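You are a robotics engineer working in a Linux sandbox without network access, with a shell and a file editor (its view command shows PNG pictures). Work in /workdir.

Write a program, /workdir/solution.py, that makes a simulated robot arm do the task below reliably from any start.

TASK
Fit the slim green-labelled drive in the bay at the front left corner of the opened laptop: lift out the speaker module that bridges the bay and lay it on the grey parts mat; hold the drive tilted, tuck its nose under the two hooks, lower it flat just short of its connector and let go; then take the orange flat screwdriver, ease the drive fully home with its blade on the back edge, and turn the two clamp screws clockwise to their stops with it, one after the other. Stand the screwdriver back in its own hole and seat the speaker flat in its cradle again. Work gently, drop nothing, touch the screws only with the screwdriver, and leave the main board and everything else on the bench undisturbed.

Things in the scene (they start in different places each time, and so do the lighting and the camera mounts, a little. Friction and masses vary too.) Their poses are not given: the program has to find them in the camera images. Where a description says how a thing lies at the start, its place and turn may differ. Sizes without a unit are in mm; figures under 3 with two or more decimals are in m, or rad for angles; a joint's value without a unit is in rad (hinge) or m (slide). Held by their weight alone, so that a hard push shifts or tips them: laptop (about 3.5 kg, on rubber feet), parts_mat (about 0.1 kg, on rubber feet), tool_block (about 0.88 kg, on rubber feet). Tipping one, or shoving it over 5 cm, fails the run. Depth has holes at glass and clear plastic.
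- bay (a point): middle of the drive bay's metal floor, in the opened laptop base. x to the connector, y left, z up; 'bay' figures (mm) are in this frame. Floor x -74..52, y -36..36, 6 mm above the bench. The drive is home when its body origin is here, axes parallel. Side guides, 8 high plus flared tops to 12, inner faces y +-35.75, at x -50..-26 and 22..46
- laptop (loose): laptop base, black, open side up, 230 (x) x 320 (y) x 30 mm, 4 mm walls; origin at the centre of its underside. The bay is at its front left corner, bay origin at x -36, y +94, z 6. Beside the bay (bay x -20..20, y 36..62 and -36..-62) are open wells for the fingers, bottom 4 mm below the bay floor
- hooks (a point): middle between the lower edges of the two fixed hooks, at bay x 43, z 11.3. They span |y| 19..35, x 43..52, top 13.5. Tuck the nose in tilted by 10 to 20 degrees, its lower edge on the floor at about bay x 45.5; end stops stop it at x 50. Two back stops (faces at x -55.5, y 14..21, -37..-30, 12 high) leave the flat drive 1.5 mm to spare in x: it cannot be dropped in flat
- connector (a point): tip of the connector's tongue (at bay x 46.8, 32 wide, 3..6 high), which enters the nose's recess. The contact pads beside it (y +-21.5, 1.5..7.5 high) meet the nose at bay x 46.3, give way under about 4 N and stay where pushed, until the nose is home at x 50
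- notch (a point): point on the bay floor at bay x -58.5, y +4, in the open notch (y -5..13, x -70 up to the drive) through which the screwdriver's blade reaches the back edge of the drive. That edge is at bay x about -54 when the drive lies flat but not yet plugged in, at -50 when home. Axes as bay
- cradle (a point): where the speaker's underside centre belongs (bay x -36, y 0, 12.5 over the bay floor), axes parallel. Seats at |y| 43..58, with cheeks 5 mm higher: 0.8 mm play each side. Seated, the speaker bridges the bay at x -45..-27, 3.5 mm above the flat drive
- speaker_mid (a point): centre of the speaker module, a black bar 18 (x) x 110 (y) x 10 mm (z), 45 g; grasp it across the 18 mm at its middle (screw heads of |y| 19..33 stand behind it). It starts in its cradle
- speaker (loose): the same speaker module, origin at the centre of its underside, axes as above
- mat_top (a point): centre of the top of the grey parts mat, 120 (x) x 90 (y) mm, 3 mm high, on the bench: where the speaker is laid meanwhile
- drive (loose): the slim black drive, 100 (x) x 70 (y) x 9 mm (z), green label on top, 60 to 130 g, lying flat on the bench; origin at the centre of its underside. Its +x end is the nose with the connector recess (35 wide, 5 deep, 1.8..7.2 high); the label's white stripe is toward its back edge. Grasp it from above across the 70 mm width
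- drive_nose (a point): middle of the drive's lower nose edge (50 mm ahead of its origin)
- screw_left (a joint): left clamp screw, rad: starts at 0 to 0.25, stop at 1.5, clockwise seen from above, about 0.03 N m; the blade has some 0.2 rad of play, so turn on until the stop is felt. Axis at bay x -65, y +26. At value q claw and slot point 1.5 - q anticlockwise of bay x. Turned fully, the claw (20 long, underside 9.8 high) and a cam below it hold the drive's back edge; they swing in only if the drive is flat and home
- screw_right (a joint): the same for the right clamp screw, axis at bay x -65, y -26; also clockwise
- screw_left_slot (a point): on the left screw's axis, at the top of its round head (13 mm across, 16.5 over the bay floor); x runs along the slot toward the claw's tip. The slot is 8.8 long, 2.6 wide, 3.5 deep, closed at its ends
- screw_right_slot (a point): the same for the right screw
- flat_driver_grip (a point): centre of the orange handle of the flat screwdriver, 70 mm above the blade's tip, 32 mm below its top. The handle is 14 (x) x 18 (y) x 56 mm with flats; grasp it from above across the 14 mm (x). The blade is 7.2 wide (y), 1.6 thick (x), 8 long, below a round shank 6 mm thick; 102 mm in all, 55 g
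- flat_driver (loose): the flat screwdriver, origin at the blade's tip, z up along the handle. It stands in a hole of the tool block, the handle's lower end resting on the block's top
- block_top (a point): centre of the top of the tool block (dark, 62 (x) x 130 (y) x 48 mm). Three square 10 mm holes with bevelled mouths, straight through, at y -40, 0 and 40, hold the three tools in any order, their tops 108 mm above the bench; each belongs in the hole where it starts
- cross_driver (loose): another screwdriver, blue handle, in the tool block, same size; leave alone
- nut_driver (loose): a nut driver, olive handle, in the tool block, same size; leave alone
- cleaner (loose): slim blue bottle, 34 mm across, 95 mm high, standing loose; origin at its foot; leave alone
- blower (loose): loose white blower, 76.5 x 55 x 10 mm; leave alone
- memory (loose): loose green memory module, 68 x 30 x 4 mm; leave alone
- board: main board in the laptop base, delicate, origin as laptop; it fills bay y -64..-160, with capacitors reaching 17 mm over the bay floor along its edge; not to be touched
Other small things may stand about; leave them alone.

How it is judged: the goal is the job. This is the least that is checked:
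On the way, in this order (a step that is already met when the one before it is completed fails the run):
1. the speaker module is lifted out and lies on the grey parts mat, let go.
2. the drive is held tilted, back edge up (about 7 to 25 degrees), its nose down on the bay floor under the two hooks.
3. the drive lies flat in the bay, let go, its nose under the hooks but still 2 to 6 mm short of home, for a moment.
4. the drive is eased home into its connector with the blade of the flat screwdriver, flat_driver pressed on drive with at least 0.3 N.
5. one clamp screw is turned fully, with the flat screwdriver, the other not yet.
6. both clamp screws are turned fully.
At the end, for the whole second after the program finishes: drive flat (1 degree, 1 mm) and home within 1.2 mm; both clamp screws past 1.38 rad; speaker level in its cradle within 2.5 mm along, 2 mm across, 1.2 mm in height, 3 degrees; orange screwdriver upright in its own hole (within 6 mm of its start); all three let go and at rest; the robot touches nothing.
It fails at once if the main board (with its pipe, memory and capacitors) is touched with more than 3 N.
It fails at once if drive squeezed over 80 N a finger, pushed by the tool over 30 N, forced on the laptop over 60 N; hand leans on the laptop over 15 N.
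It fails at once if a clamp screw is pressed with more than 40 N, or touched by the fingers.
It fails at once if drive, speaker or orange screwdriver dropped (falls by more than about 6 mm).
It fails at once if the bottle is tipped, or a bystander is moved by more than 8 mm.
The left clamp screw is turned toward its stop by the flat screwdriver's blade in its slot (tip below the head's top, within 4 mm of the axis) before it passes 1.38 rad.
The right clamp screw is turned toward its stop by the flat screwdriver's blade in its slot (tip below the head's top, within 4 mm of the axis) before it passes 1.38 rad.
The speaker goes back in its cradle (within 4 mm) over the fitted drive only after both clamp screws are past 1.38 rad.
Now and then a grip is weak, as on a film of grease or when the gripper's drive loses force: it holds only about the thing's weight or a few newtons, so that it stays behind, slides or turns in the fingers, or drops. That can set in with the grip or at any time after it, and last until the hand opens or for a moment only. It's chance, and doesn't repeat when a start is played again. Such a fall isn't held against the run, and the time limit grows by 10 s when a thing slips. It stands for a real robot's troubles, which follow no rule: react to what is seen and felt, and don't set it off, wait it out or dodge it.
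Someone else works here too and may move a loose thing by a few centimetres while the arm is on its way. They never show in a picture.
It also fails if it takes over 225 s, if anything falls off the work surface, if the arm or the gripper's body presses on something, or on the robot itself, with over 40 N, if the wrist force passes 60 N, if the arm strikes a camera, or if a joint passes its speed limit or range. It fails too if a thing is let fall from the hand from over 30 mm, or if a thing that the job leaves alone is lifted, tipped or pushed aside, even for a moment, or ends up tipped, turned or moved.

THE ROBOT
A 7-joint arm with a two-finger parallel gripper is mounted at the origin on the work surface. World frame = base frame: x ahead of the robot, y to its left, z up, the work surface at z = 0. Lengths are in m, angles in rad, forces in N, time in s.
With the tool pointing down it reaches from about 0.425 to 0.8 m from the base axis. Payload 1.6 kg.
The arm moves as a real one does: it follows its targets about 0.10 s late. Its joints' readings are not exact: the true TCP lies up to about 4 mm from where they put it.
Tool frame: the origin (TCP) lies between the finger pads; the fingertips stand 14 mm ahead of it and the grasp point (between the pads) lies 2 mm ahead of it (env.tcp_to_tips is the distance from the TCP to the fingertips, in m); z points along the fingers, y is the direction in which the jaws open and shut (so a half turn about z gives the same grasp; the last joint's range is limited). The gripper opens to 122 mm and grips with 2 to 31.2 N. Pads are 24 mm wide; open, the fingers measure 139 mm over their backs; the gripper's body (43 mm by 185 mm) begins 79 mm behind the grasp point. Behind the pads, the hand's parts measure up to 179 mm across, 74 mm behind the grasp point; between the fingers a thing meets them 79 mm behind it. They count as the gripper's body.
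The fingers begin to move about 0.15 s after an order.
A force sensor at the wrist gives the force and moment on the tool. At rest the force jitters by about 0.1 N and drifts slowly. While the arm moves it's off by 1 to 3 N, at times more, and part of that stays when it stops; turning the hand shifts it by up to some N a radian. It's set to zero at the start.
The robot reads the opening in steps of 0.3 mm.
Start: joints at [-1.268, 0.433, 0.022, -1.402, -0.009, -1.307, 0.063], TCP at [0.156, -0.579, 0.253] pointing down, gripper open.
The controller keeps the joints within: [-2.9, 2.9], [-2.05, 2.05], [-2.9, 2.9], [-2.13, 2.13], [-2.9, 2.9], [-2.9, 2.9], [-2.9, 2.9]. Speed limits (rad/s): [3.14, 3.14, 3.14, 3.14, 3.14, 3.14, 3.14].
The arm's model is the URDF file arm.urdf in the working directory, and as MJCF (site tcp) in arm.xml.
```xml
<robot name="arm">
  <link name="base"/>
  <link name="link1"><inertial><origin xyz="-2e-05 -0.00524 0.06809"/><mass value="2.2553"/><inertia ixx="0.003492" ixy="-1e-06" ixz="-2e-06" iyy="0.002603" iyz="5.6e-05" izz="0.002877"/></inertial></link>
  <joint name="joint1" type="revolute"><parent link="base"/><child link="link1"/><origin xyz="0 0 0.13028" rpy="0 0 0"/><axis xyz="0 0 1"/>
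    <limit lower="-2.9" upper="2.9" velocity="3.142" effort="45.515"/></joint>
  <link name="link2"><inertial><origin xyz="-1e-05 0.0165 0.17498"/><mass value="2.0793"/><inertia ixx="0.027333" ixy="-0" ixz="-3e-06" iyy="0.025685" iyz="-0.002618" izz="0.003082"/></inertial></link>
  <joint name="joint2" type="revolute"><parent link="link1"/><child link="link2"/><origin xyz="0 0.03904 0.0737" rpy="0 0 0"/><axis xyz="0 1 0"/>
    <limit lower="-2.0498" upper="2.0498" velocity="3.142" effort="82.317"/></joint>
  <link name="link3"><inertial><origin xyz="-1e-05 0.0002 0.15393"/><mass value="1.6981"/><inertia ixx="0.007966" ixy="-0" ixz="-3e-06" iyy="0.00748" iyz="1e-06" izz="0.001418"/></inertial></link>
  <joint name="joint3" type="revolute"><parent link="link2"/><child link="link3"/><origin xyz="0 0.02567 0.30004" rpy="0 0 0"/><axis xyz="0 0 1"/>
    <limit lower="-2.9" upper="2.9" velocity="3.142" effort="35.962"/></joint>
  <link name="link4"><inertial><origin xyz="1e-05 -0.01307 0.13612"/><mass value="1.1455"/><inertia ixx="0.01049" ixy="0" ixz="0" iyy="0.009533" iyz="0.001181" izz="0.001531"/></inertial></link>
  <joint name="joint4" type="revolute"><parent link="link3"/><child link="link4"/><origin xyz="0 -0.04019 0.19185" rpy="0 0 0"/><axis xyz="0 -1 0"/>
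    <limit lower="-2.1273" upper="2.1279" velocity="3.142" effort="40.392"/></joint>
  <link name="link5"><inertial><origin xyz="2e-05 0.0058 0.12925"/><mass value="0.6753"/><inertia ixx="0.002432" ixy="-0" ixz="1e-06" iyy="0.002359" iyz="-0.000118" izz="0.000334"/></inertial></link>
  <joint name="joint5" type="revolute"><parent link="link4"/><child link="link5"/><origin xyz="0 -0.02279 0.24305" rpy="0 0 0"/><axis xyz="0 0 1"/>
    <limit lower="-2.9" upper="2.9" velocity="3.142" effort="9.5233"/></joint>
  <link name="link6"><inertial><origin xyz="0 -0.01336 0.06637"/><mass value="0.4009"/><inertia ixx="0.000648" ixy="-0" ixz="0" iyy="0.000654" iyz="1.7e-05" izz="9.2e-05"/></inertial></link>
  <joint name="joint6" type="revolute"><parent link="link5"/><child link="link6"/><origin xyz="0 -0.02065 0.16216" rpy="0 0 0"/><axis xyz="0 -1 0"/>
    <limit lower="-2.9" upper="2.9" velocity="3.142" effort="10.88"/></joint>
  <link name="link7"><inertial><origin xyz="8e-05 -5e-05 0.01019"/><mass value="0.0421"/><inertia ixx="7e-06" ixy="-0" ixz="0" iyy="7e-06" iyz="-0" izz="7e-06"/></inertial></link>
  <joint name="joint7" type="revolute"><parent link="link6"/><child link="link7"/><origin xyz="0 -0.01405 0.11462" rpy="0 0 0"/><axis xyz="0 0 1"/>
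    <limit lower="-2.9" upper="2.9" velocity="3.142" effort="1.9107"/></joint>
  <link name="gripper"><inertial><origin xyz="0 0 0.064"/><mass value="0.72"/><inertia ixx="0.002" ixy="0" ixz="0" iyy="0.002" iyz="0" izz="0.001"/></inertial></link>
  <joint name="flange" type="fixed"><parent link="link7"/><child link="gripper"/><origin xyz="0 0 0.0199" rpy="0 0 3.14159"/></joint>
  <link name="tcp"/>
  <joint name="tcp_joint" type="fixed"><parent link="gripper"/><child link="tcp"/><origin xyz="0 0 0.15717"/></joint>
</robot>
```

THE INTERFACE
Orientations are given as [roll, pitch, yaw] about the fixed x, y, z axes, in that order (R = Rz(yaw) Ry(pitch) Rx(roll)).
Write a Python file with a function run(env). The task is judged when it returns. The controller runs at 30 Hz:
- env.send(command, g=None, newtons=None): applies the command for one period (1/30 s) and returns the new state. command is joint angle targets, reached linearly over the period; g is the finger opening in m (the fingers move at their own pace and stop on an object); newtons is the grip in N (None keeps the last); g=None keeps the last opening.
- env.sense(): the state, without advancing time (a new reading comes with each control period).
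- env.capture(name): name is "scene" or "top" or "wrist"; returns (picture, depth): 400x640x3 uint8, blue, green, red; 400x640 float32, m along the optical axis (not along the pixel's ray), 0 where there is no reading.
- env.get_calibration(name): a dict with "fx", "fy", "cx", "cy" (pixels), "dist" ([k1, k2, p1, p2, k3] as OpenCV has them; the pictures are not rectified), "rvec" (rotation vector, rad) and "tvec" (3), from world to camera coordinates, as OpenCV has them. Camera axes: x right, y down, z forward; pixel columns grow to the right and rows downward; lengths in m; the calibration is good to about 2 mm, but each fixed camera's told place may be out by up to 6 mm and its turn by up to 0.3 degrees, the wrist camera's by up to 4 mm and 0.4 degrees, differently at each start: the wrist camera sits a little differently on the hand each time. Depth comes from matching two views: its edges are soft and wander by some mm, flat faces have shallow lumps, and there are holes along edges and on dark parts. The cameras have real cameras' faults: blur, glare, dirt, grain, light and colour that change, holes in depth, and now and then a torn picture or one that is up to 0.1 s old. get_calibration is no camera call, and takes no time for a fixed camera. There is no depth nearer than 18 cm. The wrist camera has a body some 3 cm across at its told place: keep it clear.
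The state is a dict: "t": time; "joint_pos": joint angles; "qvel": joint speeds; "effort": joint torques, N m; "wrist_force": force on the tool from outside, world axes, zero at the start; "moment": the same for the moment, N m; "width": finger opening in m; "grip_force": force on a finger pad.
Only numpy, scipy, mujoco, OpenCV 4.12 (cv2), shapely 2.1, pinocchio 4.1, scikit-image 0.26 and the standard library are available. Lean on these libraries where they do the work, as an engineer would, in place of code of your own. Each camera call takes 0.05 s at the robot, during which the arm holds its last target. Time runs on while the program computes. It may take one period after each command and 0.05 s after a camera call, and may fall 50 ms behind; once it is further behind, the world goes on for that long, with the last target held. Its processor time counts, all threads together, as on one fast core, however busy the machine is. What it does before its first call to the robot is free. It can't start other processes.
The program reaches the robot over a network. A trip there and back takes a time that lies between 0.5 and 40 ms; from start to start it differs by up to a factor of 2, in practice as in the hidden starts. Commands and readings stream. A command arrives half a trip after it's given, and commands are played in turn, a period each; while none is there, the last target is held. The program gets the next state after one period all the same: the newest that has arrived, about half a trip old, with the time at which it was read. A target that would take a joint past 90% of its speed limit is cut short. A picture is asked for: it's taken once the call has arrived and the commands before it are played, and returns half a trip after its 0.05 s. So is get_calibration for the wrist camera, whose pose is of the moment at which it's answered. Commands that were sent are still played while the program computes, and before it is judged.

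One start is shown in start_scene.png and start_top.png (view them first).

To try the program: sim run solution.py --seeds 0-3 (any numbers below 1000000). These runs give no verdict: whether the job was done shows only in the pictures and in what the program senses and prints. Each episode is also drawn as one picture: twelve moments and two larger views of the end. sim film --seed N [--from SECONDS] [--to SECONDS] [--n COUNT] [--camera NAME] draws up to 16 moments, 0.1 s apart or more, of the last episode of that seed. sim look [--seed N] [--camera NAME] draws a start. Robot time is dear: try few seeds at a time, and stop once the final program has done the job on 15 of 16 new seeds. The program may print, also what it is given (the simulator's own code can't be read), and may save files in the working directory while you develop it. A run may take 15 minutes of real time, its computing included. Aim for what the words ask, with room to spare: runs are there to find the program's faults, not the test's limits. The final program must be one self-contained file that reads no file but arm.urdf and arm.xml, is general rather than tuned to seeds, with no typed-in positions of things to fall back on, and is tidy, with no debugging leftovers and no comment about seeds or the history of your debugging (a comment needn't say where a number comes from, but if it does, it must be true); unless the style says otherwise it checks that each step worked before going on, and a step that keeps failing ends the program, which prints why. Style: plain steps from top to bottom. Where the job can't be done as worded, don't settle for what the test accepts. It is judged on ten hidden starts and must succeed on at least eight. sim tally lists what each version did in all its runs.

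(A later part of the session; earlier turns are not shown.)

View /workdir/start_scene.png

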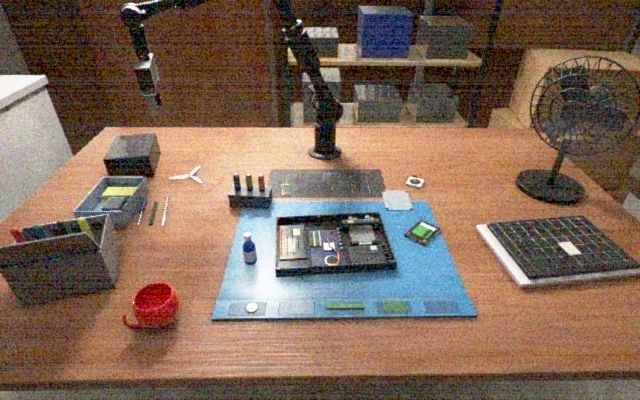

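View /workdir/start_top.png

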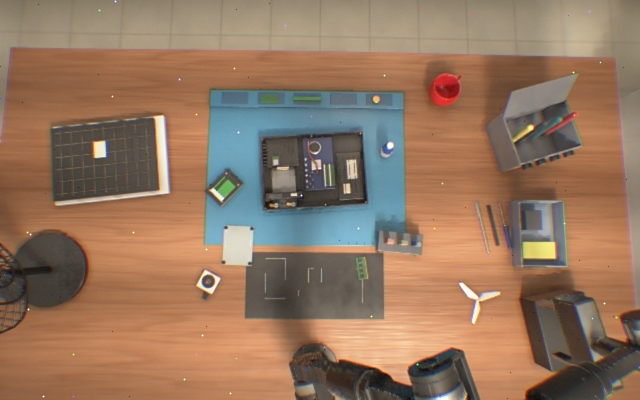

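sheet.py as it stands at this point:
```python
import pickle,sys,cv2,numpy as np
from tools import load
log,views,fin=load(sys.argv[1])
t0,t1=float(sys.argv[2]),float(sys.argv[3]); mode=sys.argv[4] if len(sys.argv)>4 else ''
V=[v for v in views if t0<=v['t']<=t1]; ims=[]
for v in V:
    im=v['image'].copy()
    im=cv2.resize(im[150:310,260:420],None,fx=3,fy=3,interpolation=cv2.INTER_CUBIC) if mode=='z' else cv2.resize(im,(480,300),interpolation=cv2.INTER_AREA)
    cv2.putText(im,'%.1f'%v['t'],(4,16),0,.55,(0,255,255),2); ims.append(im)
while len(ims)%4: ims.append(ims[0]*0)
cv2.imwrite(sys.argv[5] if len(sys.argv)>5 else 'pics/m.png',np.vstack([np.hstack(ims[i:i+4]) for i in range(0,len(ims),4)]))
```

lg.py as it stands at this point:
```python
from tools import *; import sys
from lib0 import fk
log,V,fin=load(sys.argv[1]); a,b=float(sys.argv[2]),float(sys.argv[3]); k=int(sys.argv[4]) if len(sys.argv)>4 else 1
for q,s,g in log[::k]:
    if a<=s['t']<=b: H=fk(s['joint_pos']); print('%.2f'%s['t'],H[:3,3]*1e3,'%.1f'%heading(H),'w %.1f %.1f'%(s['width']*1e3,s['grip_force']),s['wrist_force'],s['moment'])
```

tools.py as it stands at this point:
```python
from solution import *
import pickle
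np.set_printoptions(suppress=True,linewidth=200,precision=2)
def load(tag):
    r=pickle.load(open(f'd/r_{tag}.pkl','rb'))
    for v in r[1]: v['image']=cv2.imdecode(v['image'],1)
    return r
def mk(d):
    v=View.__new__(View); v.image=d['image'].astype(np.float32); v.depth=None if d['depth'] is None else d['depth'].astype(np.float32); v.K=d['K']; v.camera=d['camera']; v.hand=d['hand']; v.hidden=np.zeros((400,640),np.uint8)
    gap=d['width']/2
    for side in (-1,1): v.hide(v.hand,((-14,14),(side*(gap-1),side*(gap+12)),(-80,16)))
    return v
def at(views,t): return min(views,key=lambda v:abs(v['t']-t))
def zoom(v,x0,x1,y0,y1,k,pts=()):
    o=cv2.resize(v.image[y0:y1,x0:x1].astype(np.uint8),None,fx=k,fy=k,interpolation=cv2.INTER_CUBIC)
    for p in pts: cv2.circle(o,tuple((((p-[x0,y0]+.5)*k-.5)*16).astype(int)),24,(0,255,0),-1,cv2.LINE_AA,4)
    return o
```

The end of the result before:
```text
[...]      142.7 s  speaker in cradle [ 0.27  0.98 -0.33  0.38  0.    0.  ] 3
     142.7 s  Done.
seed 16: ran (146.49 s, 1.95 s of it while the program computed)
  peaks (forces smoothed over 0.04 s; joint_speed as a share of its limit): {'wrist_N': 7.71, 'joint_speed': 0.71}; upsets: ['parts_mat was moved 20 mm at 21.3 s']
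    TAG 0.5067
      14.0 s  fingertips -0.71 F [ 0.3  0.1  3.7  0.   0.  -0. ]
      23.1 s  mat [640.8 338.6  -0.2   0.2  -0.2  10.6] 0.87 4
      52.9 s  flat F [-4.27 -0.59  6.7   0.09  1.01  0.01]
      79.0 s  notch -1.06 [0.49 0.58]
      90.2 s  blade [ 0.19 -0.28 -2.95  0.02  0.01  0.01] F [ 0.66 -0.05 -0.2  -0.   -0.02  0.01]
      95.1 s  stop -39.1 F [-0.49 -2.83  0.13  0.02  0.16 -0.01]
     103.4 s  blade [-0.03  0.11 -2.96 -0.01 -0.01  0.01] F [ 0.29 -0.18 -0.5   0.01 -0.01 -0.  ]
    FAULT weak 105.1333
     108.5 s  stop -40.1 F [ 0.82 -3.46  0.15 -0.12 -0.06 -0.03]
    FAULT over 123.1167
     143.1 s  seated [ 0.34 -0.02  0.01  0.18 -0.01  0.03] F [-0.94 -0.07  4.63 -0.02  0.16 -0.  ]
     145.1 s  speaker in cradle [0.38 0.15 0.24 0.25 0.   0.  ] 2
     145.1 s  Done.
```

```bash
cd /workdir; awk '/seed 14/,/seed 15/' o.txt | sed -n '/FAULT weak/,$p' | cut -c1-150 | grep -v "   bay"; python3 sheet.py 0.4783 183 230
```

View /workdir/pics/m.png

```text
    FAULT weak 77.6583
      77.9 s  notch -0.53 [-1.54 -1.48]
      80.7 s  pushed [-46.17   4.32   2.65  -0.06  -2.07   0.  ] F [-1.93 -0.13  0.37 -0.01  0.4   0.  ]
      83.2 s    handle rows [-0.89 -2.43]
      83.2 s  drive in bay [-3.25 -0.07  0.24 -0.12 -0.23  0.1 ] 7
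      83.2 s  push_drive_home: the drive is not home
      84.1 s    handle rows [-0.96 -2.39]
      85.1 s    handle rows [-0.95 -2.39]
      85.1 s    aim miss [0.01 0.21]
      88.5 s  notch 1.01 [-0.78 -1.  ]
      91.3 s  pushed [-46.15   3.93   2.56  -0.    -2.03  -0.02] F [-1.52  0.03  0.17 -0.01  0.4  -0.  ]
      93.8 s    handle rows [-1.01 -1.98]
      93.8 s  drive in bay [-3.29 -0.07  0.24 -0.15 -0.09  0.05] 7
      93.8 s  push_drive_home: the drive is not home
      98.9 s    handle rows [-1.   -1.81]
      98.9 s  block [ 543.1 -395.7    0.     0.     0.   -26.5] 0.92
     102.2 s    handle rows [-0.99 -2.02]
     102.2 s  hole [   2.    -1.2   -0.     0.3    0.7 -180. ] 0.79 1
     107.3 s  stood [ 0.08  0.12  8.04 -0.07 -0.   -0.  ] F [-0.2  0.3  3.2  0.   0.   0. ]
    FAULT over 107.2583
     111.8 s  block [ 543.1 -396.4    0.     0.     0.   -26.5] 0.94
     113.4 s  tool -40.0 [-1.1  0.3  0.   0.   0.   0. ] 0.88 1
     118.4 s  grasp screwdriver 14.0 31.0 F [-0.28  0.14 -0.42  0.    0.   -0.  ]
     120.2 s    handle rows [ 0.38 -0.32]
     122.1 s    handle rows [ 0.55 -0.74]
     125.5 s    handle rows [ 0.64 -0.46]
     127.7 s    handle rows [ 0.61 -0.42]
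     128.8 s    handle rows [ 0.61 -0.43]
     128.8 s    aim miss [-0.06  0.71]
     129.6 s    handle rows [ 0.68 -0.41]
     129.6 s    aim miss [ 0.06 -0.01]
     133.4 s  notch -0.96 [-1.18 -0.61]
     136.1 s  pushed [-50.42   4.03   1.57   0.14  -1.47  -0.08] F [-7.56 -0.15  1.91  0.09  1.73  0.02]
     138.7 s    handle rows [-0.   -0.04]
     138.7 s  drive in bay [ 0.04  0.    0.2  -0.09 -0.14  0.07] 7
     140.5 s    handle rows [-0.07 -0.06]
     140.5 s  claw left 78 77.1
     141.5 s    handle rows [-0.01 -0.01]
     142.5 s    handle rows [-0.03 -0.01]
     142.5 s    aim miss [-0.06 -0.23]
     143.1 s    handle rows [ 0.02 -0.1 ]
     143.1 s    aim miss [-0.05 -0.31]
     143.8 s    handle rows [-0.02 -0.12]
     143.8 s    aim miss [-0.    0.22]
     146.2 s  blade [ 0.   -0.02 -2.98 -0.09  0.08 -0.02] F [ 0.38  0.18  0.22 -0.    0.01 -0.  ]
     148.7 s  turned 0.104 F [ 0.13 -0.3   0.17  0.04  0.03  0.02]
     150.8 s  stop -34.5 F [-0.59  0.4   0.65  0.16  0.19  0.05]
     153.0 s    handle rows [ 0.31 -0.22]
     153.0 s  claw left 0 0.2
     155.5 s    handle rows [ 0.12 -0.17]
     155.5 s  claw right 76 76.4
     156.4 s    handle rows [ 0.16 -0.19]
     157.5 s    handle rows [ 0.12 -0.02]
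     157.5 s    aim miss [ 0.2  -0.13]
     158.2 s    handle rows [0.17 0.  ]
     158.2 s    aim miss [0.01 0.01]
     159.9 s  blade [ 0.04 -0.32 -2.97 -0.04 -0.01 -0.04] F [ 0.07  0.03 -0.51 -0.   -0.01 -0.  ]
     162.4 s  turned 0.108 F [-0.5  -0.44 -0.04  0.01  0.02  0.03]
     164.5 s  stop -33.5 F [-1.67 -0.18  0.72  0.11  0.32  0.05]
     166.7 s    handle rows [ 0.14 -0.15]
     166.7 s  claw right 0 0.2
     170.6 s    handle rows [-0.35 -0.16]
     170.6 s  block [ 543.2 -397.1    0.     0.     0.   -26.5] 0.92
     174.0 s    handle rows [ 0.03 -0.36]
     174.0 s  hole [   1.    -0.1    0.     0.4    0.5 -180. ] 0.78 1
     179.2 s  stood [-0.02 -0.14  6.86 -0.05  0.    0.02] F [ 0.2 -0.   3.7  0.  -0.  -0. ]
     182.7 s  tool -40.0 [-0.6 -0.1  0.   0.   0.   0. ] 0.87 1
     186.7 s  find speaker 0.93 2 [560.95 311.58   3.48   0.29  -0.35  96.87] 4.6 0.1
     188.2 s  speaker [560.71 311.66   3.48   0.29  -0.35  96.88] 1
     191.1 s  grasp speaker 17.8 19.7 F [-0.05 -0.35  0.    0.02  0.02 -0.  ]
     191.2 s    speaker in hand [-0.16 -0.37  0.51  0.01 -0.   -0.  ] 1 [ 0.61  0.16 -0.54  0.   -0.01  0.  ]
     192.3 s    speaker in hand [ 0.12 -0.35 -1.1   0.84  0.    0.  ] 1 [ 1.2   0.04  0.56  0.   -0.85  0.  ]
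     195.3 s  seat_speaker: the speaker has moved in the fingers
     196.6 s  find speaker 0.96 3 [560.97 312.49   3.44   0.36  -0.27  96.88] 4.7 0.2
     198.3 s  speaker [560.93 312.     3.44   0.36  -0.27  96.82] 1
     200.9 s  grasp speaker 17.8 20.0 F [-0.19 -0.2  -0.49 -0.01 -0.01  0.01]
     201.1 s    speaker in hand [-0.11 -0.08  0.57 -0.23 -0.   -0.  ] 1 [ 0.02  0.11 -0.59  0.    0.24  0.  ]
     202.2 s    speaker in hand [ 0.05 -0.42 -0.83  0.75  0.    0.  ] 1 [ 0.66  0.06  0.24  0.   -0.52  0.  ]
     205.3 s    speaker in hand [ 0.01 -0.04 -1.85 -1.64  0.    0.  ] 3 [0.21 0.05 2.09 0.   1.12 0.  ]
     205.3 s  seat_speaker: the speaker has moved in the fingers
     207.5 s    speaker in hand [-0.06 -0.09  0.29  0.04 -0.   -0.  ] 2 [0.31 0.12 1.79 0.   1.08 0.  ]
     207.5 s  mat [560.7 315.   -0.9   0.3  -0.2  -0.3] 0.96 3
     209.6 s    speaker in hand [-0.    0.    0.01 -0.01 -0.   -0.  ] 1 [0.3  0.12 1.79 0.   1.08 0.  ]
     211.3 s  laid True [0.09 0.43 2.34 0.04 0.04 0.03] F [-1.5 -0.8  4.1 -0.1  0.1  0. ]
     214.4 s  find speaker 0.93 1 [559.97 315.72   4.41   0.35  -0.27  89.62] 4.8 0.1
     215.8 s  speaker [560.14 315.02   4.41   0.35  -0.27  89.53] 1
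     218.6 s  grasp speaker 17.8 20.0 F [ 0.14 -0.37 -0.1   0.01  0.01 -0.  ]
     218.8 s    speaker in hand [-0.08 -0.03  0.46 -0.21 -0.   -0.  ] 1 [-0.12  0.08 -0.46  0.    0.21  0.  ]
     219.9 s    speaker in hand [-0.01 -0.02  0.02  0.01 -0.   -0.  ] 1 [-0.1   0.09 -0.48  0.    0.2   0.  ]
     222.8 s    speaker in hand [ 0.03  0.02 -0.91 -0.79  0.    0.  ] 2 [-0.34  0.07  0.44  0.    0.98  0.  ]
     223.8 s    speaker in hand [ 0.    0.01 -0.   -0.    0.    0.  ] 1 [-0.35  0.06  0.44  0.    0.99  0.  ]
     224.8 s    speaker in hand [-0.   -0.   -0.    0.01 -0.   -0.  ] 1 [-0.34  0.06  0.44  0.    0.98  0.  ]
     224.8 s    aim miss [-0.08  0.39]
     225.4 s    speaker in hand [ 0.    0.    0.01 -0.01  0.    0.  ] 1 [-0.35  0.06  0.44  0.    0.99  0.  ]
     225.4 s    aim miss [-0.07 -0.04]
     227.2 s  seated [-0.01  0.18  0.88  0.08  0.08 -0.02] F [-0.13 -0.23  3.21 -0.1   0.05 -0.02]
     229.1 s  speaker in cradle [0.01 0.62 0.11 0.06 0.   0.  ] 3
     229.1 s  Done.
seed 15: ran (144.24 s, 2.28 s of it while the program computed)
seed 14 drawn, picture: /workdir/pics/film_48_14.png
seed 15 drawn, picture: /workdir/pics/film_48_15.png
```

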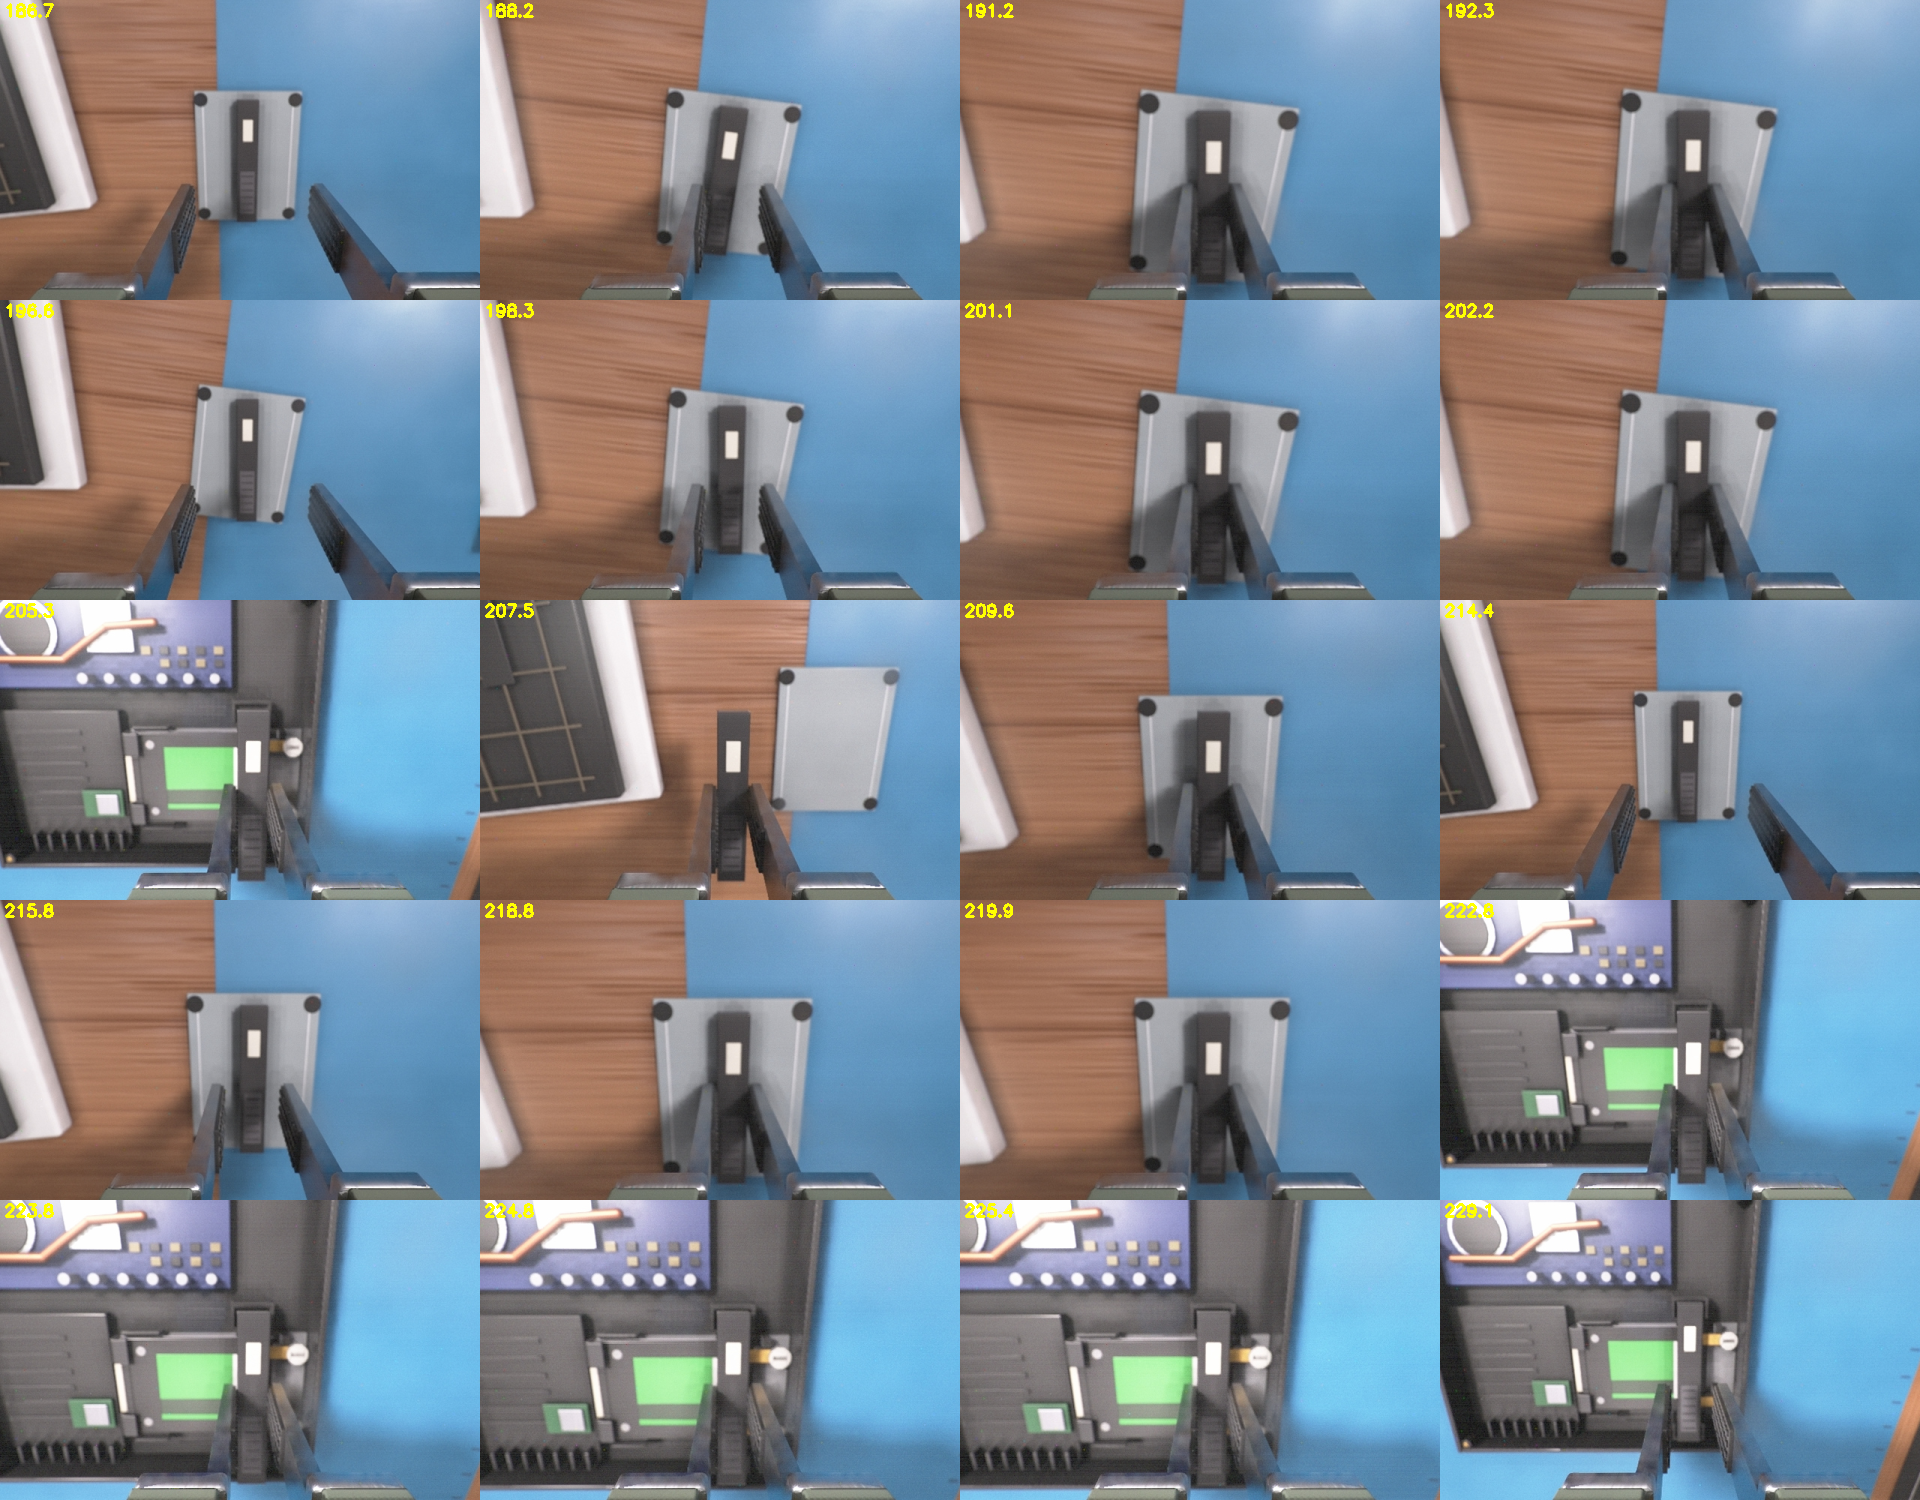

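```bash
cd /workdir; python3 lg.py 0.4783 190.8 196 5; python3 lg.py 0.4783 200.8 206 8; cat > a12.py <<'E'
from tools import *; import sys
log,V,fin=load('0.4783'); ims=[]
for t in (191.2,192.3,201.1,202.2,205.3,207.5,222.8):
    d=at(V,t); v=mk(d); T=v.hand@d['grip']
    print(t,[None if s is None else ((s[1]-v.project(T,s[0])).round(2),v.project(T,s[0]).round(1)+(s[1]-v.project(T,s[0])).round(2)) for s in (v.spot(m,T,6) for m in SPEAKER_MARKS)])
    v.image=np.clip(v.image*2.0-40,0,255); ims.append(zoom(v,300,380,140,390,3))
cv2.imwrite('pics/m.png',np.hstack(ims))
E
python3 a12.py
```

View /workdir/pics/m.png

```text
190.82 [560.62 311.72  19.97] 6.9 w 27.9 0.4 [-0.42 -0.34  0.96] [ 0.04  0.01 -0.  ]
190.98 [560.41 312.07  19.96] 6.6 w 17.8 19.7 [-0.43 -0.23  0.94] [-0.01  0.02  0.01]
191.31 [560.44 312.06  19.96] 6.4 w 17.8 3.5 [-0.29 -0.07  0.66] [0.01 0.02 0.01]
191.47 [560.53 312.05  21.23] 6.7 w 17.8 3.5 [-0.08 -0.8   1.02] [-0.03  0.01  0.  ]
191.64 [560.52 312.06  21.04] 6.8 w 17.8 3.5 [ 0.11 -0.52  0.39] [-0.02 -0.   -0.01]
191.81 [560.35 311.98  22.9 ] 6.9 w 17.8 3.5 [-0.17 -0.2   0.27] [-0.03  0.01 -0.  ]
191.97 [560.58 312.04  24.2 ] 6.9 w 17.8 3.5 [-0.09 -0.13  0.32] [-0.03 -0.01  0.01]
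192.31 [560.57 312.06  24.26] 6.9 w 17.8 3.5 [-0.19 -0.12  0.2 ] [-0.04 -0.01  0.  ]
192.47 [560.58 312.04  24.26] 6.9 w 17.8 3.5 [-0.41  0.02  0.35] [0.01 0.02 0.  ]
192.64 [560.27 311.92  22.86] 6.9 w 17.8 3.5 [-0.47  0.39  0.2 ] [ 0.08 -0.02  0.01]
192.81 [560.35 311.85  23.09] 6.9 w 17.8 3.5 [-0.22  0.15  0.31] [0.   0.03 0.01]
192.97 [560.48 311.84  22.08] 6.9 w 17.8 3.5 [-0.25  0.16  0.76] [0.   0.01 0.  ]
193.14 [560.62 311.86  20.15] 6.9 w 17.8 3.5 [0.15 0.06 0.81] [0.02 0.01 0.  ]
193.31 [560.65 311.86  19.74] 6.9 w 17.8 3.5 [ 0.03 -0.14  0.98] [0.01 0.   0.  ]
193.47 [560.65 311.86  19.74] 6.9 w 17.8 3.5 [ 0.01 -0.2   1.07] [0.01 0.   0.  ]
193.64 [560.64 311.65  19.64] 6.9 w 23.4 0.0 [ 0.02 -0.49  0.54] [-0.02  0.01  0.01]
193.81 [560.69 311.57  19.66] 6.9 w 24.8 0.0 [-0.45 -0.38  0.83] [-0.01  0.01  0.01]
193.97 [560.73 311.57  19.68] 6.9 w 25.1 0.0 [-0.33 -0.29  0.87] [-0.01 -0.    0.  ]
194.14 [560.95 311.66  21.25] 6.9 w 25.1 0.0 [0.35 0.01 0.93] [-0.02 -0.01 -0.  ]
194.31 [559.92 311.07  23.06] 6.9 w 25.1 0.0 [-0.11 -0.28 -0.33] [-0.03  0.   -0.01]
194.47 [560.53 311.5   33.91] 6.9 w 25.1 0.0 [ 0.3  -0.03  0.48] [-0.01  0.    0.01]
194.64 [560.79 311.71  50.42] 6.9 w 25.1 0.0 [-0.59 -1.19  1.24] [-0.02  0.    0.01]
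194.81 [561.12 311.77  66.8 ] 6.9 w 25.1 0.0 [-0.78 -1.47  0.83] [-0.02 -0.01  0.  ]
194.97 [560.91 311.61  76.5 ] 6.9 w 25.1 0.0 [-1.12  0.09  0.66] [-0.01  0.   -0.01]
195.14 [560.8  311.5   79.94] 6.9 w 25.1 0.0 [-0.06 -0.27  0.56] [-0.02  0.   -0.01]
195.31 [560.69 311.43  79.97] 6.9 w 25.1 0.0 [-0.12 -0.18  0.83] [-0.01  0.    0.01]
195.47 [560.55 311.38  80.01] 6.9 w 25.1 0.0 [-0.17 -0.34  0.35] [-0.01  0.    0.01]
195.64 [560.82 310.88  84.92] 6.8 w 46.1 0.0 [ 0.02 -0.33  0.38] [-0.01  0.01 -0.01]
195.81 [561.81 310.45  94.32] 6.7 w 67.0 0.0 [-0.01  0.48  0.11] [-0.02 -0.    0.  ]
195.97 [561.62 310.31  96.78] 6.7 w 68.1 0.0 [ 0.37 -0.13  0.81] [-0.02  0.    0.01]
200.84 [560.96 311.88  19.92] 6.8 w 17.8 20.0 [-0.26 -0.18  0.34] [-0.01 -0.    0.01]
201.27 [560.86 311.93  20.12] 6.8 w 17.8 20.0 [-0.55 -0.05 -0.1 ] [-0.03  0.01  0.01]
201.53 [561.13 312.12  21.17] 6.8 w 17.8 4.9 [-0.04  0.1   0.2 ] [-0.01 -0.01 -0.01]
201.80 [561.1  312.13  24.09] 6.8 w 17.4 20.0 [-0.1  -0.05  0.23] [-0.02  0.    0.01]
202.23 [560.91 312.01  24.14] 6.8 w 17.4 20.0 [-0.   -0.16  0.12] [-0.01 -0.01  0.01]
202.50 [560.67 311.85  36.6 ] 6.8 w 17.4 20.0 [ 0.9   0.25 -0.54] [-0.03  0.   -0.01]
202.77 [561.5  312.37  62.98] 6.8 w 17.4 20.0 [-0.64  0.35 -0.44] [-0.02 -0.   -0.  ]
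203.03 [560.96 311.92  65.4 ] 6.8 w 17.4 20.0 [ 0.36 -0.26  0.63] [-0.   -0.01  0.01]
203.30 [561.01 311.83  65.29] 6.6 w 17.4 20.0 [0.15 0.24 0.22] [-0.01  0.   -0.01]
203.57 [573.06 275.21  66.78] -4.4 w 17.4 20.0 [ 1.36  0.29 -0.48] [0.06 0.01 0.02]
203.83 [586.28 154.31  67.85] -38.4 w 17.4 20.0 [ 0.89 -0.92  0.  ] [-0.02 -0.02  0.  ]
204.10 [571.7   26.02  69.12] -74.0 w 17.4 20.0 [-1.59 -2.24  1.87] [-0.17  0.08 -0.  ]
204.37 [561.08  -6.9   68.44] -85.9 w 17.4 20.0 [-0.17 -0.42  0.2 ] [-0.03  0.01 -0.  ]
204.63 [559.19  -4.33  66.77] -85.9 w 17.4 20.0 [-0.56 -0.07 -0.13] [-0.01  0.01  0.01]
204.90 [558.78  -1.26  66.28] -85.6 w 17.4 20.0 [-0.44 -0.36  0.18] [-0.   -0.01  0.  ]
205.32 [558.68  -0.48  66.16] -85.6 w 17.4 20.0 [-0.64 -0.52  0.11] [-0.    0.   -0.01]
205.59 [558.24   5.63  66.57] -83.9 w 17.4 20.0 [-0.7  -1.17  0.07] [-0.08  0.08  0.01]
205.86 [577.14  72.78  72.28] -68.4 w 17.4 20.0 [-1.29 -2.69 -1.  ] [-0.07 -0.02 -0.01]
191.2 [(array([ 0.56, -0.51]), array([337.66, 209.49])), None, None]
192.3 [(array([-0.54, -2.25]), array([337.06, 207.25])), None, None]
201.1 [(array([0.43, 0.42]), array([337.53, 210.92])), None, None]
202.2 [(array([-0.3 , -2.18]), array([337.2 , 208.72])), None, None]
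205.3 [(array([-0.16, -0.02]), array([337.04, 208.78])), (array([-1.01, -2.29]), array([334.69, 303.21])), (array([ 2.  , -3.43]), array([337.1 , 345.17]))]
207.5 [(array([ 0.22, -0.01]), array([337.32, 208.69])), None, (array([2.01, 0.27]), array([336.71, 345.27]))]
222.8 [(array([-0.16,  0.04]), array([337.24, 211.14])), (array([ 1.  , -1.05]), array([336.8 , 306.45])), None]
```

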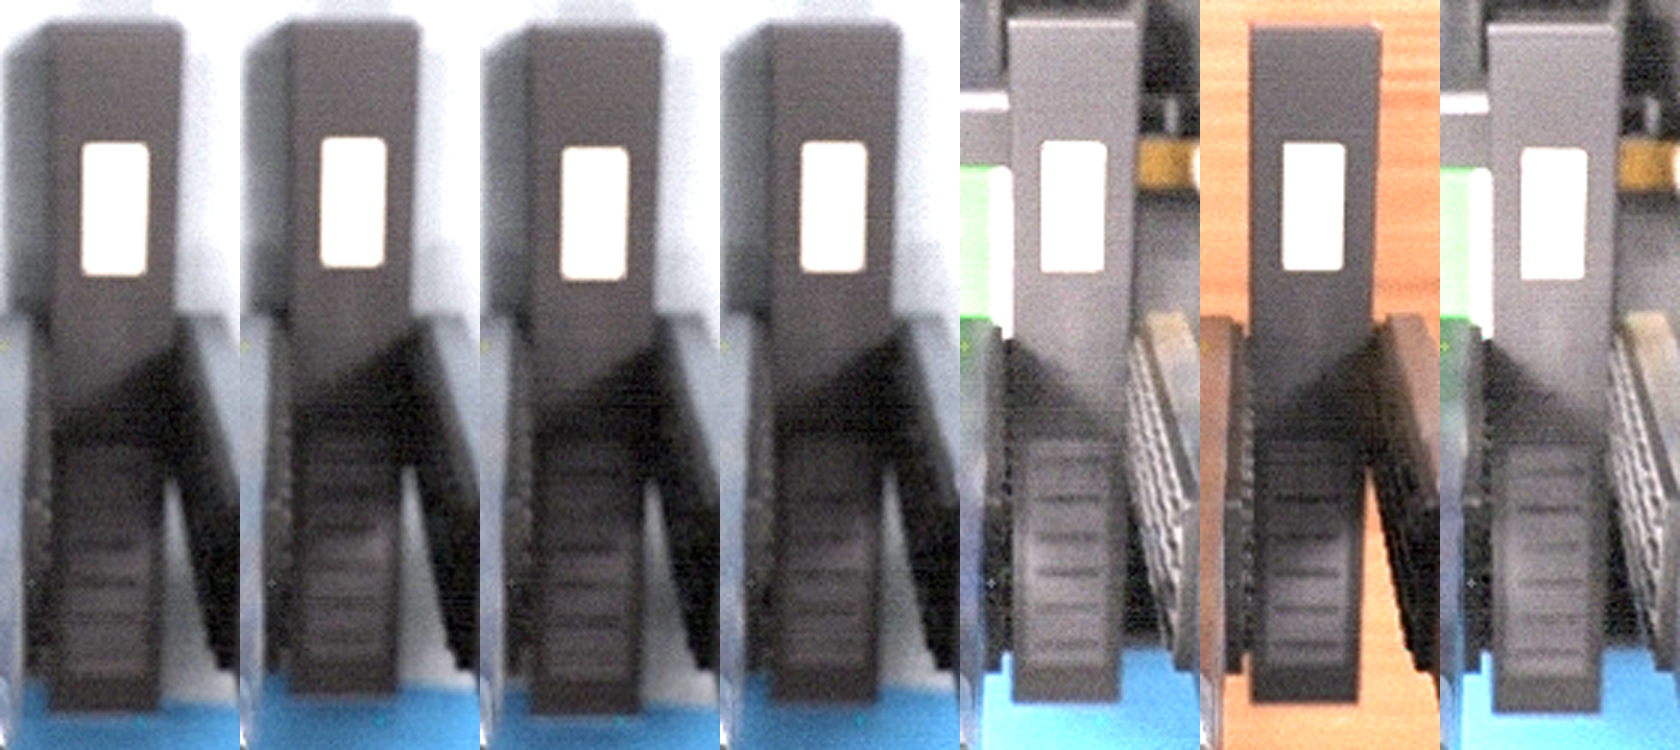

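```bash
cd /workdir; cat > a13.py <<'E'
from tools import *; import sys,glob
def M(k): return [SPEAKER_MARKS[0]]+[(p,n,k*LIGHT) for p,n,_ in SPEAKER_MARKS[1:]]
SIDES=[patch(0,y,10,18,24,-LIGHT,"x") for y in (-38,38)]
for f in sorted(glob.glob('d/r_*.pkl')):
    tag=f[4:-4]; log,V,fin=load(tag); o={1:[],3:[]}; w=[]
    for d in V:
        if d['held']=='speaker':
            v=mk(d)
            for k in o:
                T,c=v.fit(M(k),v.hand@d['grip'],SPEAKER.play); p=parts(inv(v.hand)@T@SPEAKER.grasp); o[k].append('%d:%4.1f,%4.1f'%(c,p[2],p[4]))
        elif not d['held'] and 'speaker' in d['places'] and norm((d['places']['speaker']-d['bay'])[:2,3])>150 and norm((d['places']['speaker']-d['hand'])[:2,3])<40:
            v=mk(d); G=d['places']['speaker']; r=[]
            for dy in (-4,4):
                T,c=v.fit(M(3)+SIDES,G@pose(yaw=dy),LYING,7); r.append('%d:%.1f'%(c,parts(inv(G)@T)[5]))
            w.append('/'.join(r))
    print(tag,' '.join(o[1]));print('      ',' '.join(o[3])); print('   yaw',' '.join(w))
E
python3 a13.py
```

```text
0.4781 3: 0.4, 0.1 3: 3.4, 1.0 3:-0.0, 0.2 3:-0.1, 0.2 3:-0.0, 0.4 3: 0.2, 0.2 3:-0.0, 0.0 3:-0.1, 0.1 3:-0.4, 0.2 3:-0.4, 0.2 3:-0.4, 0.2 3:-0.4, 0.1
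       3: 0.4, 0.1 3: 3.5, 1.0 3:-0.1, 0.2 3:-0.1, 0.2 3:-0.0, 0.4 3: 0.2, 0.2 3:-0.0,-0.0 3:-0.1, 0.1 3:-0.4, 0.2 3:-0.4, 0.2 3:-0.4, 0.2 3:-0.4, 0.1
   yaw 5:0.9/5:1.2 3:-0.4/4:1.3 4:1.8/4:1.8
0.4783 1:-0.3, 0.0 1:-0.4, 0.0 2:-0.3, 0.5 1:-0.7, 0.1 1:-0.5,-0.0 1: 0.6,-0.8 1:-0.6, 0.2 1: 0.2,-0.5 3: 2.1, 1.1 2: 1.8, 1.1 1: 1.8, 1.1 1:-0.5, 0.2 1:-0.5, 0.2 2: 0.4, 1.0 1: 0.4, 1.0 1: 0.4, 1.0 1: 0.4, 1.0
       3: 0.5,-0.1 3:-0.6, 0.9 3:-0.3, 0.5 2:-0.4, 0.4 2:-0.2, 0.5 2: 2.5, 1.6 2:-0.3, 0.6 2: 1.5, 1.1 3: 2.2, 1.1 3: 2.1, 0.9 1: 1.8, 1.1 1:-0.5, 0.2 2: 0.1, 0.9 3: 0.3, 1.2 3: 0.5, 1.0 2: 0.4, 0.9 2: 0.4, 1.0
   yaw 4:0.1/4:-1.4 4:-0.2/4:-0.1 2:7.0/2:6.5 5:-0.9/5:0.1 4:-0.2/4:-0.2 4:0.0/4:-0.2 5:-0.1/5:-0.1
0.4824 3: 0.4, 0.2 3: 0.4, 0.2 1: 0.3, 0.2 1: 0.3, 0.2 1:-0.5, 0.0 1:-0.6, 0.1 3:-0.7,-0.1 3:-0.6,-0.3 3:-0.6,-0.4
       3: 0.4, 0.2 3: 0.4, 0.2 3:-0.2, 0.8 3:-0.2, 0.6 3:-1.0,-0.4 2:-1.2,-0.5 3:-0.7,-0.1 3:-0.6,-0.3 3:-0.6,-0.4
   yaw 4:0.3/4:0.3 4:1.3/4:0.1 4:0.8/4:0.8
0.4880 3: 0.0, 0.1 3: 0.0, 0.1 3: 0.1, 0.3 2: 0.0, 0.1 2:-0.5, 0.0 2:-0.6, 0.0 3:-0.7, 0.7 3:-1.1, 1.0 2:-1.1, 1.0
       3:-0.2, 0.2 3:-0.3, 0.4 3:-0.1, 0.5 3:-0.5, 0.7 3:-0.0,-0.2 3:-0.7, 0.7 3:-0.9, 0.9 3:-1.4, 1.2 3:-1.7, 1.4
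   yaw 4:-1.2/4:2.3 4:-1.1/4:-1.0 4:-0.7/4:-0.6
0.4916 3: 0.2, 0.5 3: 0.1, 0.5 3:-0.2, 0.5 3:-0.4, 0.5 3:-0.3, 0.7 3:-0.2, 0.5 3: 0.3,-0.2 3: 3.2, 0.8 3: 0.1, 0.2 3: 0.0, 0.3 3: 0.0, 0.5 3: 0.1, 0.3 3: 0.2, 0.3 3: 0.1, 0.3
       3: 0.2, 0.5 3: 0.1, 0.5 3:-0.2, 0.4 3:-0.3, 0.5 3:-0.3, 0.7 3:-0.1, 0.5 3: 0.4,-0.3 3: 3.2, 0.8 3: 0.1, 0.2 3:-0.0, 0.3 3: 0.0, 0.5 3: 0.1, 0.3 3: 0.2, 0.3 3: 0.1, 0.3
   yaw 5:2.1/3:-3.2 4:-1.4/4:-0.4 4:0.8/4:0.9 4:1.0/4:1.0 5:-0.6/5:-0.6 4:1.5/4:-3.8 4:-4.1/5:-0.0
0.4967 3:-0.3, 0.3 3:-0.3, 0.3 3:-0.2, 0.6 3:-0.3, 0.5 3: 0.0, 0.0 3:-0.3, 0.4 2:-0.1, 0.2 2:-0.1, 0.2 2:-0.1, 0.2 2:-0.1, 0.2
       3:-0.2, 0.2 3:-0.3, 0.3 3:-0.2, 0.6 3:-0.3, 0.5 3:-0.0, 0.1 3:-0.3, 0.4 3:-0.5, 0.5 3:-0.3, 0.3 3:-0.5, 0.5 3:-0.3, 0.3
   yaw 4:-0.8/4:-0.3 4:-0.7/4:-0.3 4:-0.1/4:-0.5
0.4974 1: 0.1,-0.1 1: 0.0,-0.1 3: 0.3, 0.5 3: 0.2, 0.4 2: 0.1,-0.1 2: 0.4,-0.4 1: 0.9,-0.6 1: 1.0,-0.6 1: 1.0,-0.6
       3: 0.4, 0.0 3: 0.3, 0.3 3: 0.3, 0.5 3: 0.3, 0.4 2: 0.2,-0.2 3: 0.6,-0.6 2: 0.7,-0.8 2: 0.9,-0.7 2: 0.6,-1.0
   yaw 4:-1.6/4:-1.6 5:-1.0/5:-0.8 5:-0.0/5:-0.0
0.4980 1: 0.2,-0.3 1: 0.1,-0.3 3:-0.2, 0.2 3:-0.4, 0.1 3:-0.5, 0.0 2:-0.8,-0.0 3:-1.0,-0.1 2:-0.9,-0.9 1: 0.2,-0.3 1: 0.2,-0.3 1: 0.2,-0.3 1: 0.2,-0.3 1: 0.2,-0.3
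       3:-0.8,-0.3 3:-0.9,-0.4 3:-0.3, 0.2 3:-0.5, 0.2 3:-0.6, 0.1 3:-0.6, 0.1 3:-1.2,-0.1 3:-1.3,-0.0 3:-0.7,-0.1 2:-0.0,-0.5 3:-0.6,-0.0 3:-0.6,-0.0 3:-0.6,-0.2
   yaw 4:-0.1/4:3.0 4:-0.5/4:3.1 4:-0.1/4:-0.1
0.4994 3: 0.2, 0.1 3: 0.2, 0.2 1: 0.1, 0.2 1: 0.1, 0.1 1:-0.1, 0.0 1:-0.1, 0.0 3:-0.1, 0.7 3:-0.4, 0.9 3:-0.6, 1.0 3:-0.7, 1.1
       3: 0.2, 0.1 3: 0.2, 0.2 2:-0.9,-0.8 2:-0.9,-0.8 2:-0.2,-0.0 2:-0.1, 0.1 3:-0.2, 0.7 3:-0.5, 0.9 3:-0.7, 1.0 3:-0.7, 1.1
   yaw 5:0.1/5:0.1 5:0.1/5:0.1 5:0.1/5:0.1
0.5021 3: 0.7, 0.4 3: 1.0, 0.2 3: 0.6, 0.2 3: 0.1, 0.3 3:-0.2, 0.2 3:-0.4, 0.3 3: 0.1, 0.4 3: 0.5, 0.1 3: 0.9,-0.1 3: 1.1,-0.3 3: 1.2,-0.4
       3: 0.8, 0.3 3: 1.0, 0.2 3: 0.5, 0.3 3: 0.1, 0.4 3:-0.2, 0.2 3:-0.3, 0.3 3: 0.1, 0.4 3: 0.6, 0.1 3: 0.9,-0.2 3: 1.2,-0.4 3: 1.4,-0.5
   yaw 
0.5028 3:-0.2, 0.4 3:-0.1, 0.4 3: 0.0, 0.4 3:-0.0, 0.2 3:-0.4, 0.6 3:-0.5, 0.6 3:-1.0, 1.0 3:-0.9, 0.9 3:-0.8, 0.8 3:-0.8, 0.9
       3:-0.2, 0.4 3:-0.1, 0.3 3: 0.0, 0.4 3:-0.0, 0.2 3:-0.4, 0.6 3:-0.5, 0.6 3:-1.0, 1.0 3:-0.9, 0.9 3:-0.8, 0.8 3:-0.8, 0.9
   yaw 4:1.4/4:1.5 4:1.4/4:1.4 4:1.4/4:1.3
0.5033 3: 0.4, 0.4 3: 0.8, 0.2 1: 1.0, 0.2 1: 1.1, 0.1 1:-0.0, 0.7 1:-0.1, 0.7 3: 0.5, 1.3 3: 0.9, 1.1 3: 1.2, 0.9 3: 1.4, 0.7 3: 1.5, 0.6
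       3: 0.5, 0.4 3: 0.8, 0.2 3: 0.6,-0.0 3: 0.5, 0.2 2: 0.3, 1.0 3: 0.3, 1.1 3: 0.6, 1.3 3: 0.9, 1.0 3: 1.2, 0.8 3: 1.5, 0.6 3: 1.7, 0.5
   yaw 5:0.3/5:0.3 4:0.2/4:0.2 5:0.1/5:0.1
0.5047 1: 0.1,-0.4 1: 0.1,-0.4 3: 0.7, 0.1 3: 0.6, 0.1 3:-0.0, 0.0 3:-0.0, 0.0 1:-0.2,-0.1 0: 2.4,-2.9
       3: 0.4,-0.0 3: 0.1, 0.3 3: 0.7, 0.1 3: 0.6, 0.1 3: 0.0,-0.0 3:-0.0, 0.0 3:-0.6, 0.3 0: 2.4,-2.8
   yaw 4:-0.6/4:-0.3 4:-0.1/4:0.6 5:0.3/5:0.3
0.5051 1:-0.5,-0.1 2: 0.0, 0.5 3: 0.4, 0.4 3: 0.6, 0.2 3: 0.1, 0.2 3:-0.1, 0.3 1:-0.5, 0.2 2:-0.4,-0.1 1:-0.4,-0.1
       2: 0.1,-0.1 3: 0.1, 0.4 3: 0.4, 0.4 3: 0.6, 0.2 3: 0.1, 0.2 3:-0.1, 0.2 3: 0.1,-0.2 3: 0.1,-0.3 3:-0.2, 0.0
   yaw 5:0.0/5:0.0 5:-0.0/5:0.0 5:0.0/5:0.0
0.5067 1:-0.1,-0.1 1:-0.1,-0.1 3: 0.1, 0.4 3: 0.1, 0.2 3:-0.3, 0.4 3:-0.4, 0.4 2:-0.5, 0.1 2:-0.5,-0.0 2:-0.2,-0.5
       2:-0.3,-0.4 2:-0.7, 0.1 3: 0.1, 0.4 3: 0.1, 0.3 3:-0.3, 0.4 3:-0.4, 0.4 3:-0.7, 0.3 3:-1.0, 0.3 3:-0.9, 0.0
   yaw 4:-0.1/4:-0.0 4:-0.2/4:-0.2 2:3.6/4:0.6
0.5098 3: 0.5,-0.0 3: 0.7,-0.1 3: 0.4, 0.0 3: 0.3,-0.1 3:-0.2, 0.3 3:-0.2, 0.3 3:-0.1, 0.7 3: 0.1, 0.5 3: 0.3, 0.3 3: 0.2, 0.4 3: 0.4, 0.2
       3: 0.5, 0.0 3: 0.6,-0.0 3: 0.4, 0.1 3: 0.3,-0.1 3:-0.2, 0.3 3:-0.2, 0.3 3:-0.2, 0.8 3: 0.0, 0.5 3: 0.3, 0.3 3: 0.1, 0.5 3: 0.3, 0.2
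   yaw 5:0.3/5:0.3 4:1.5/4:1.6 5:0.8/5:0.6
```

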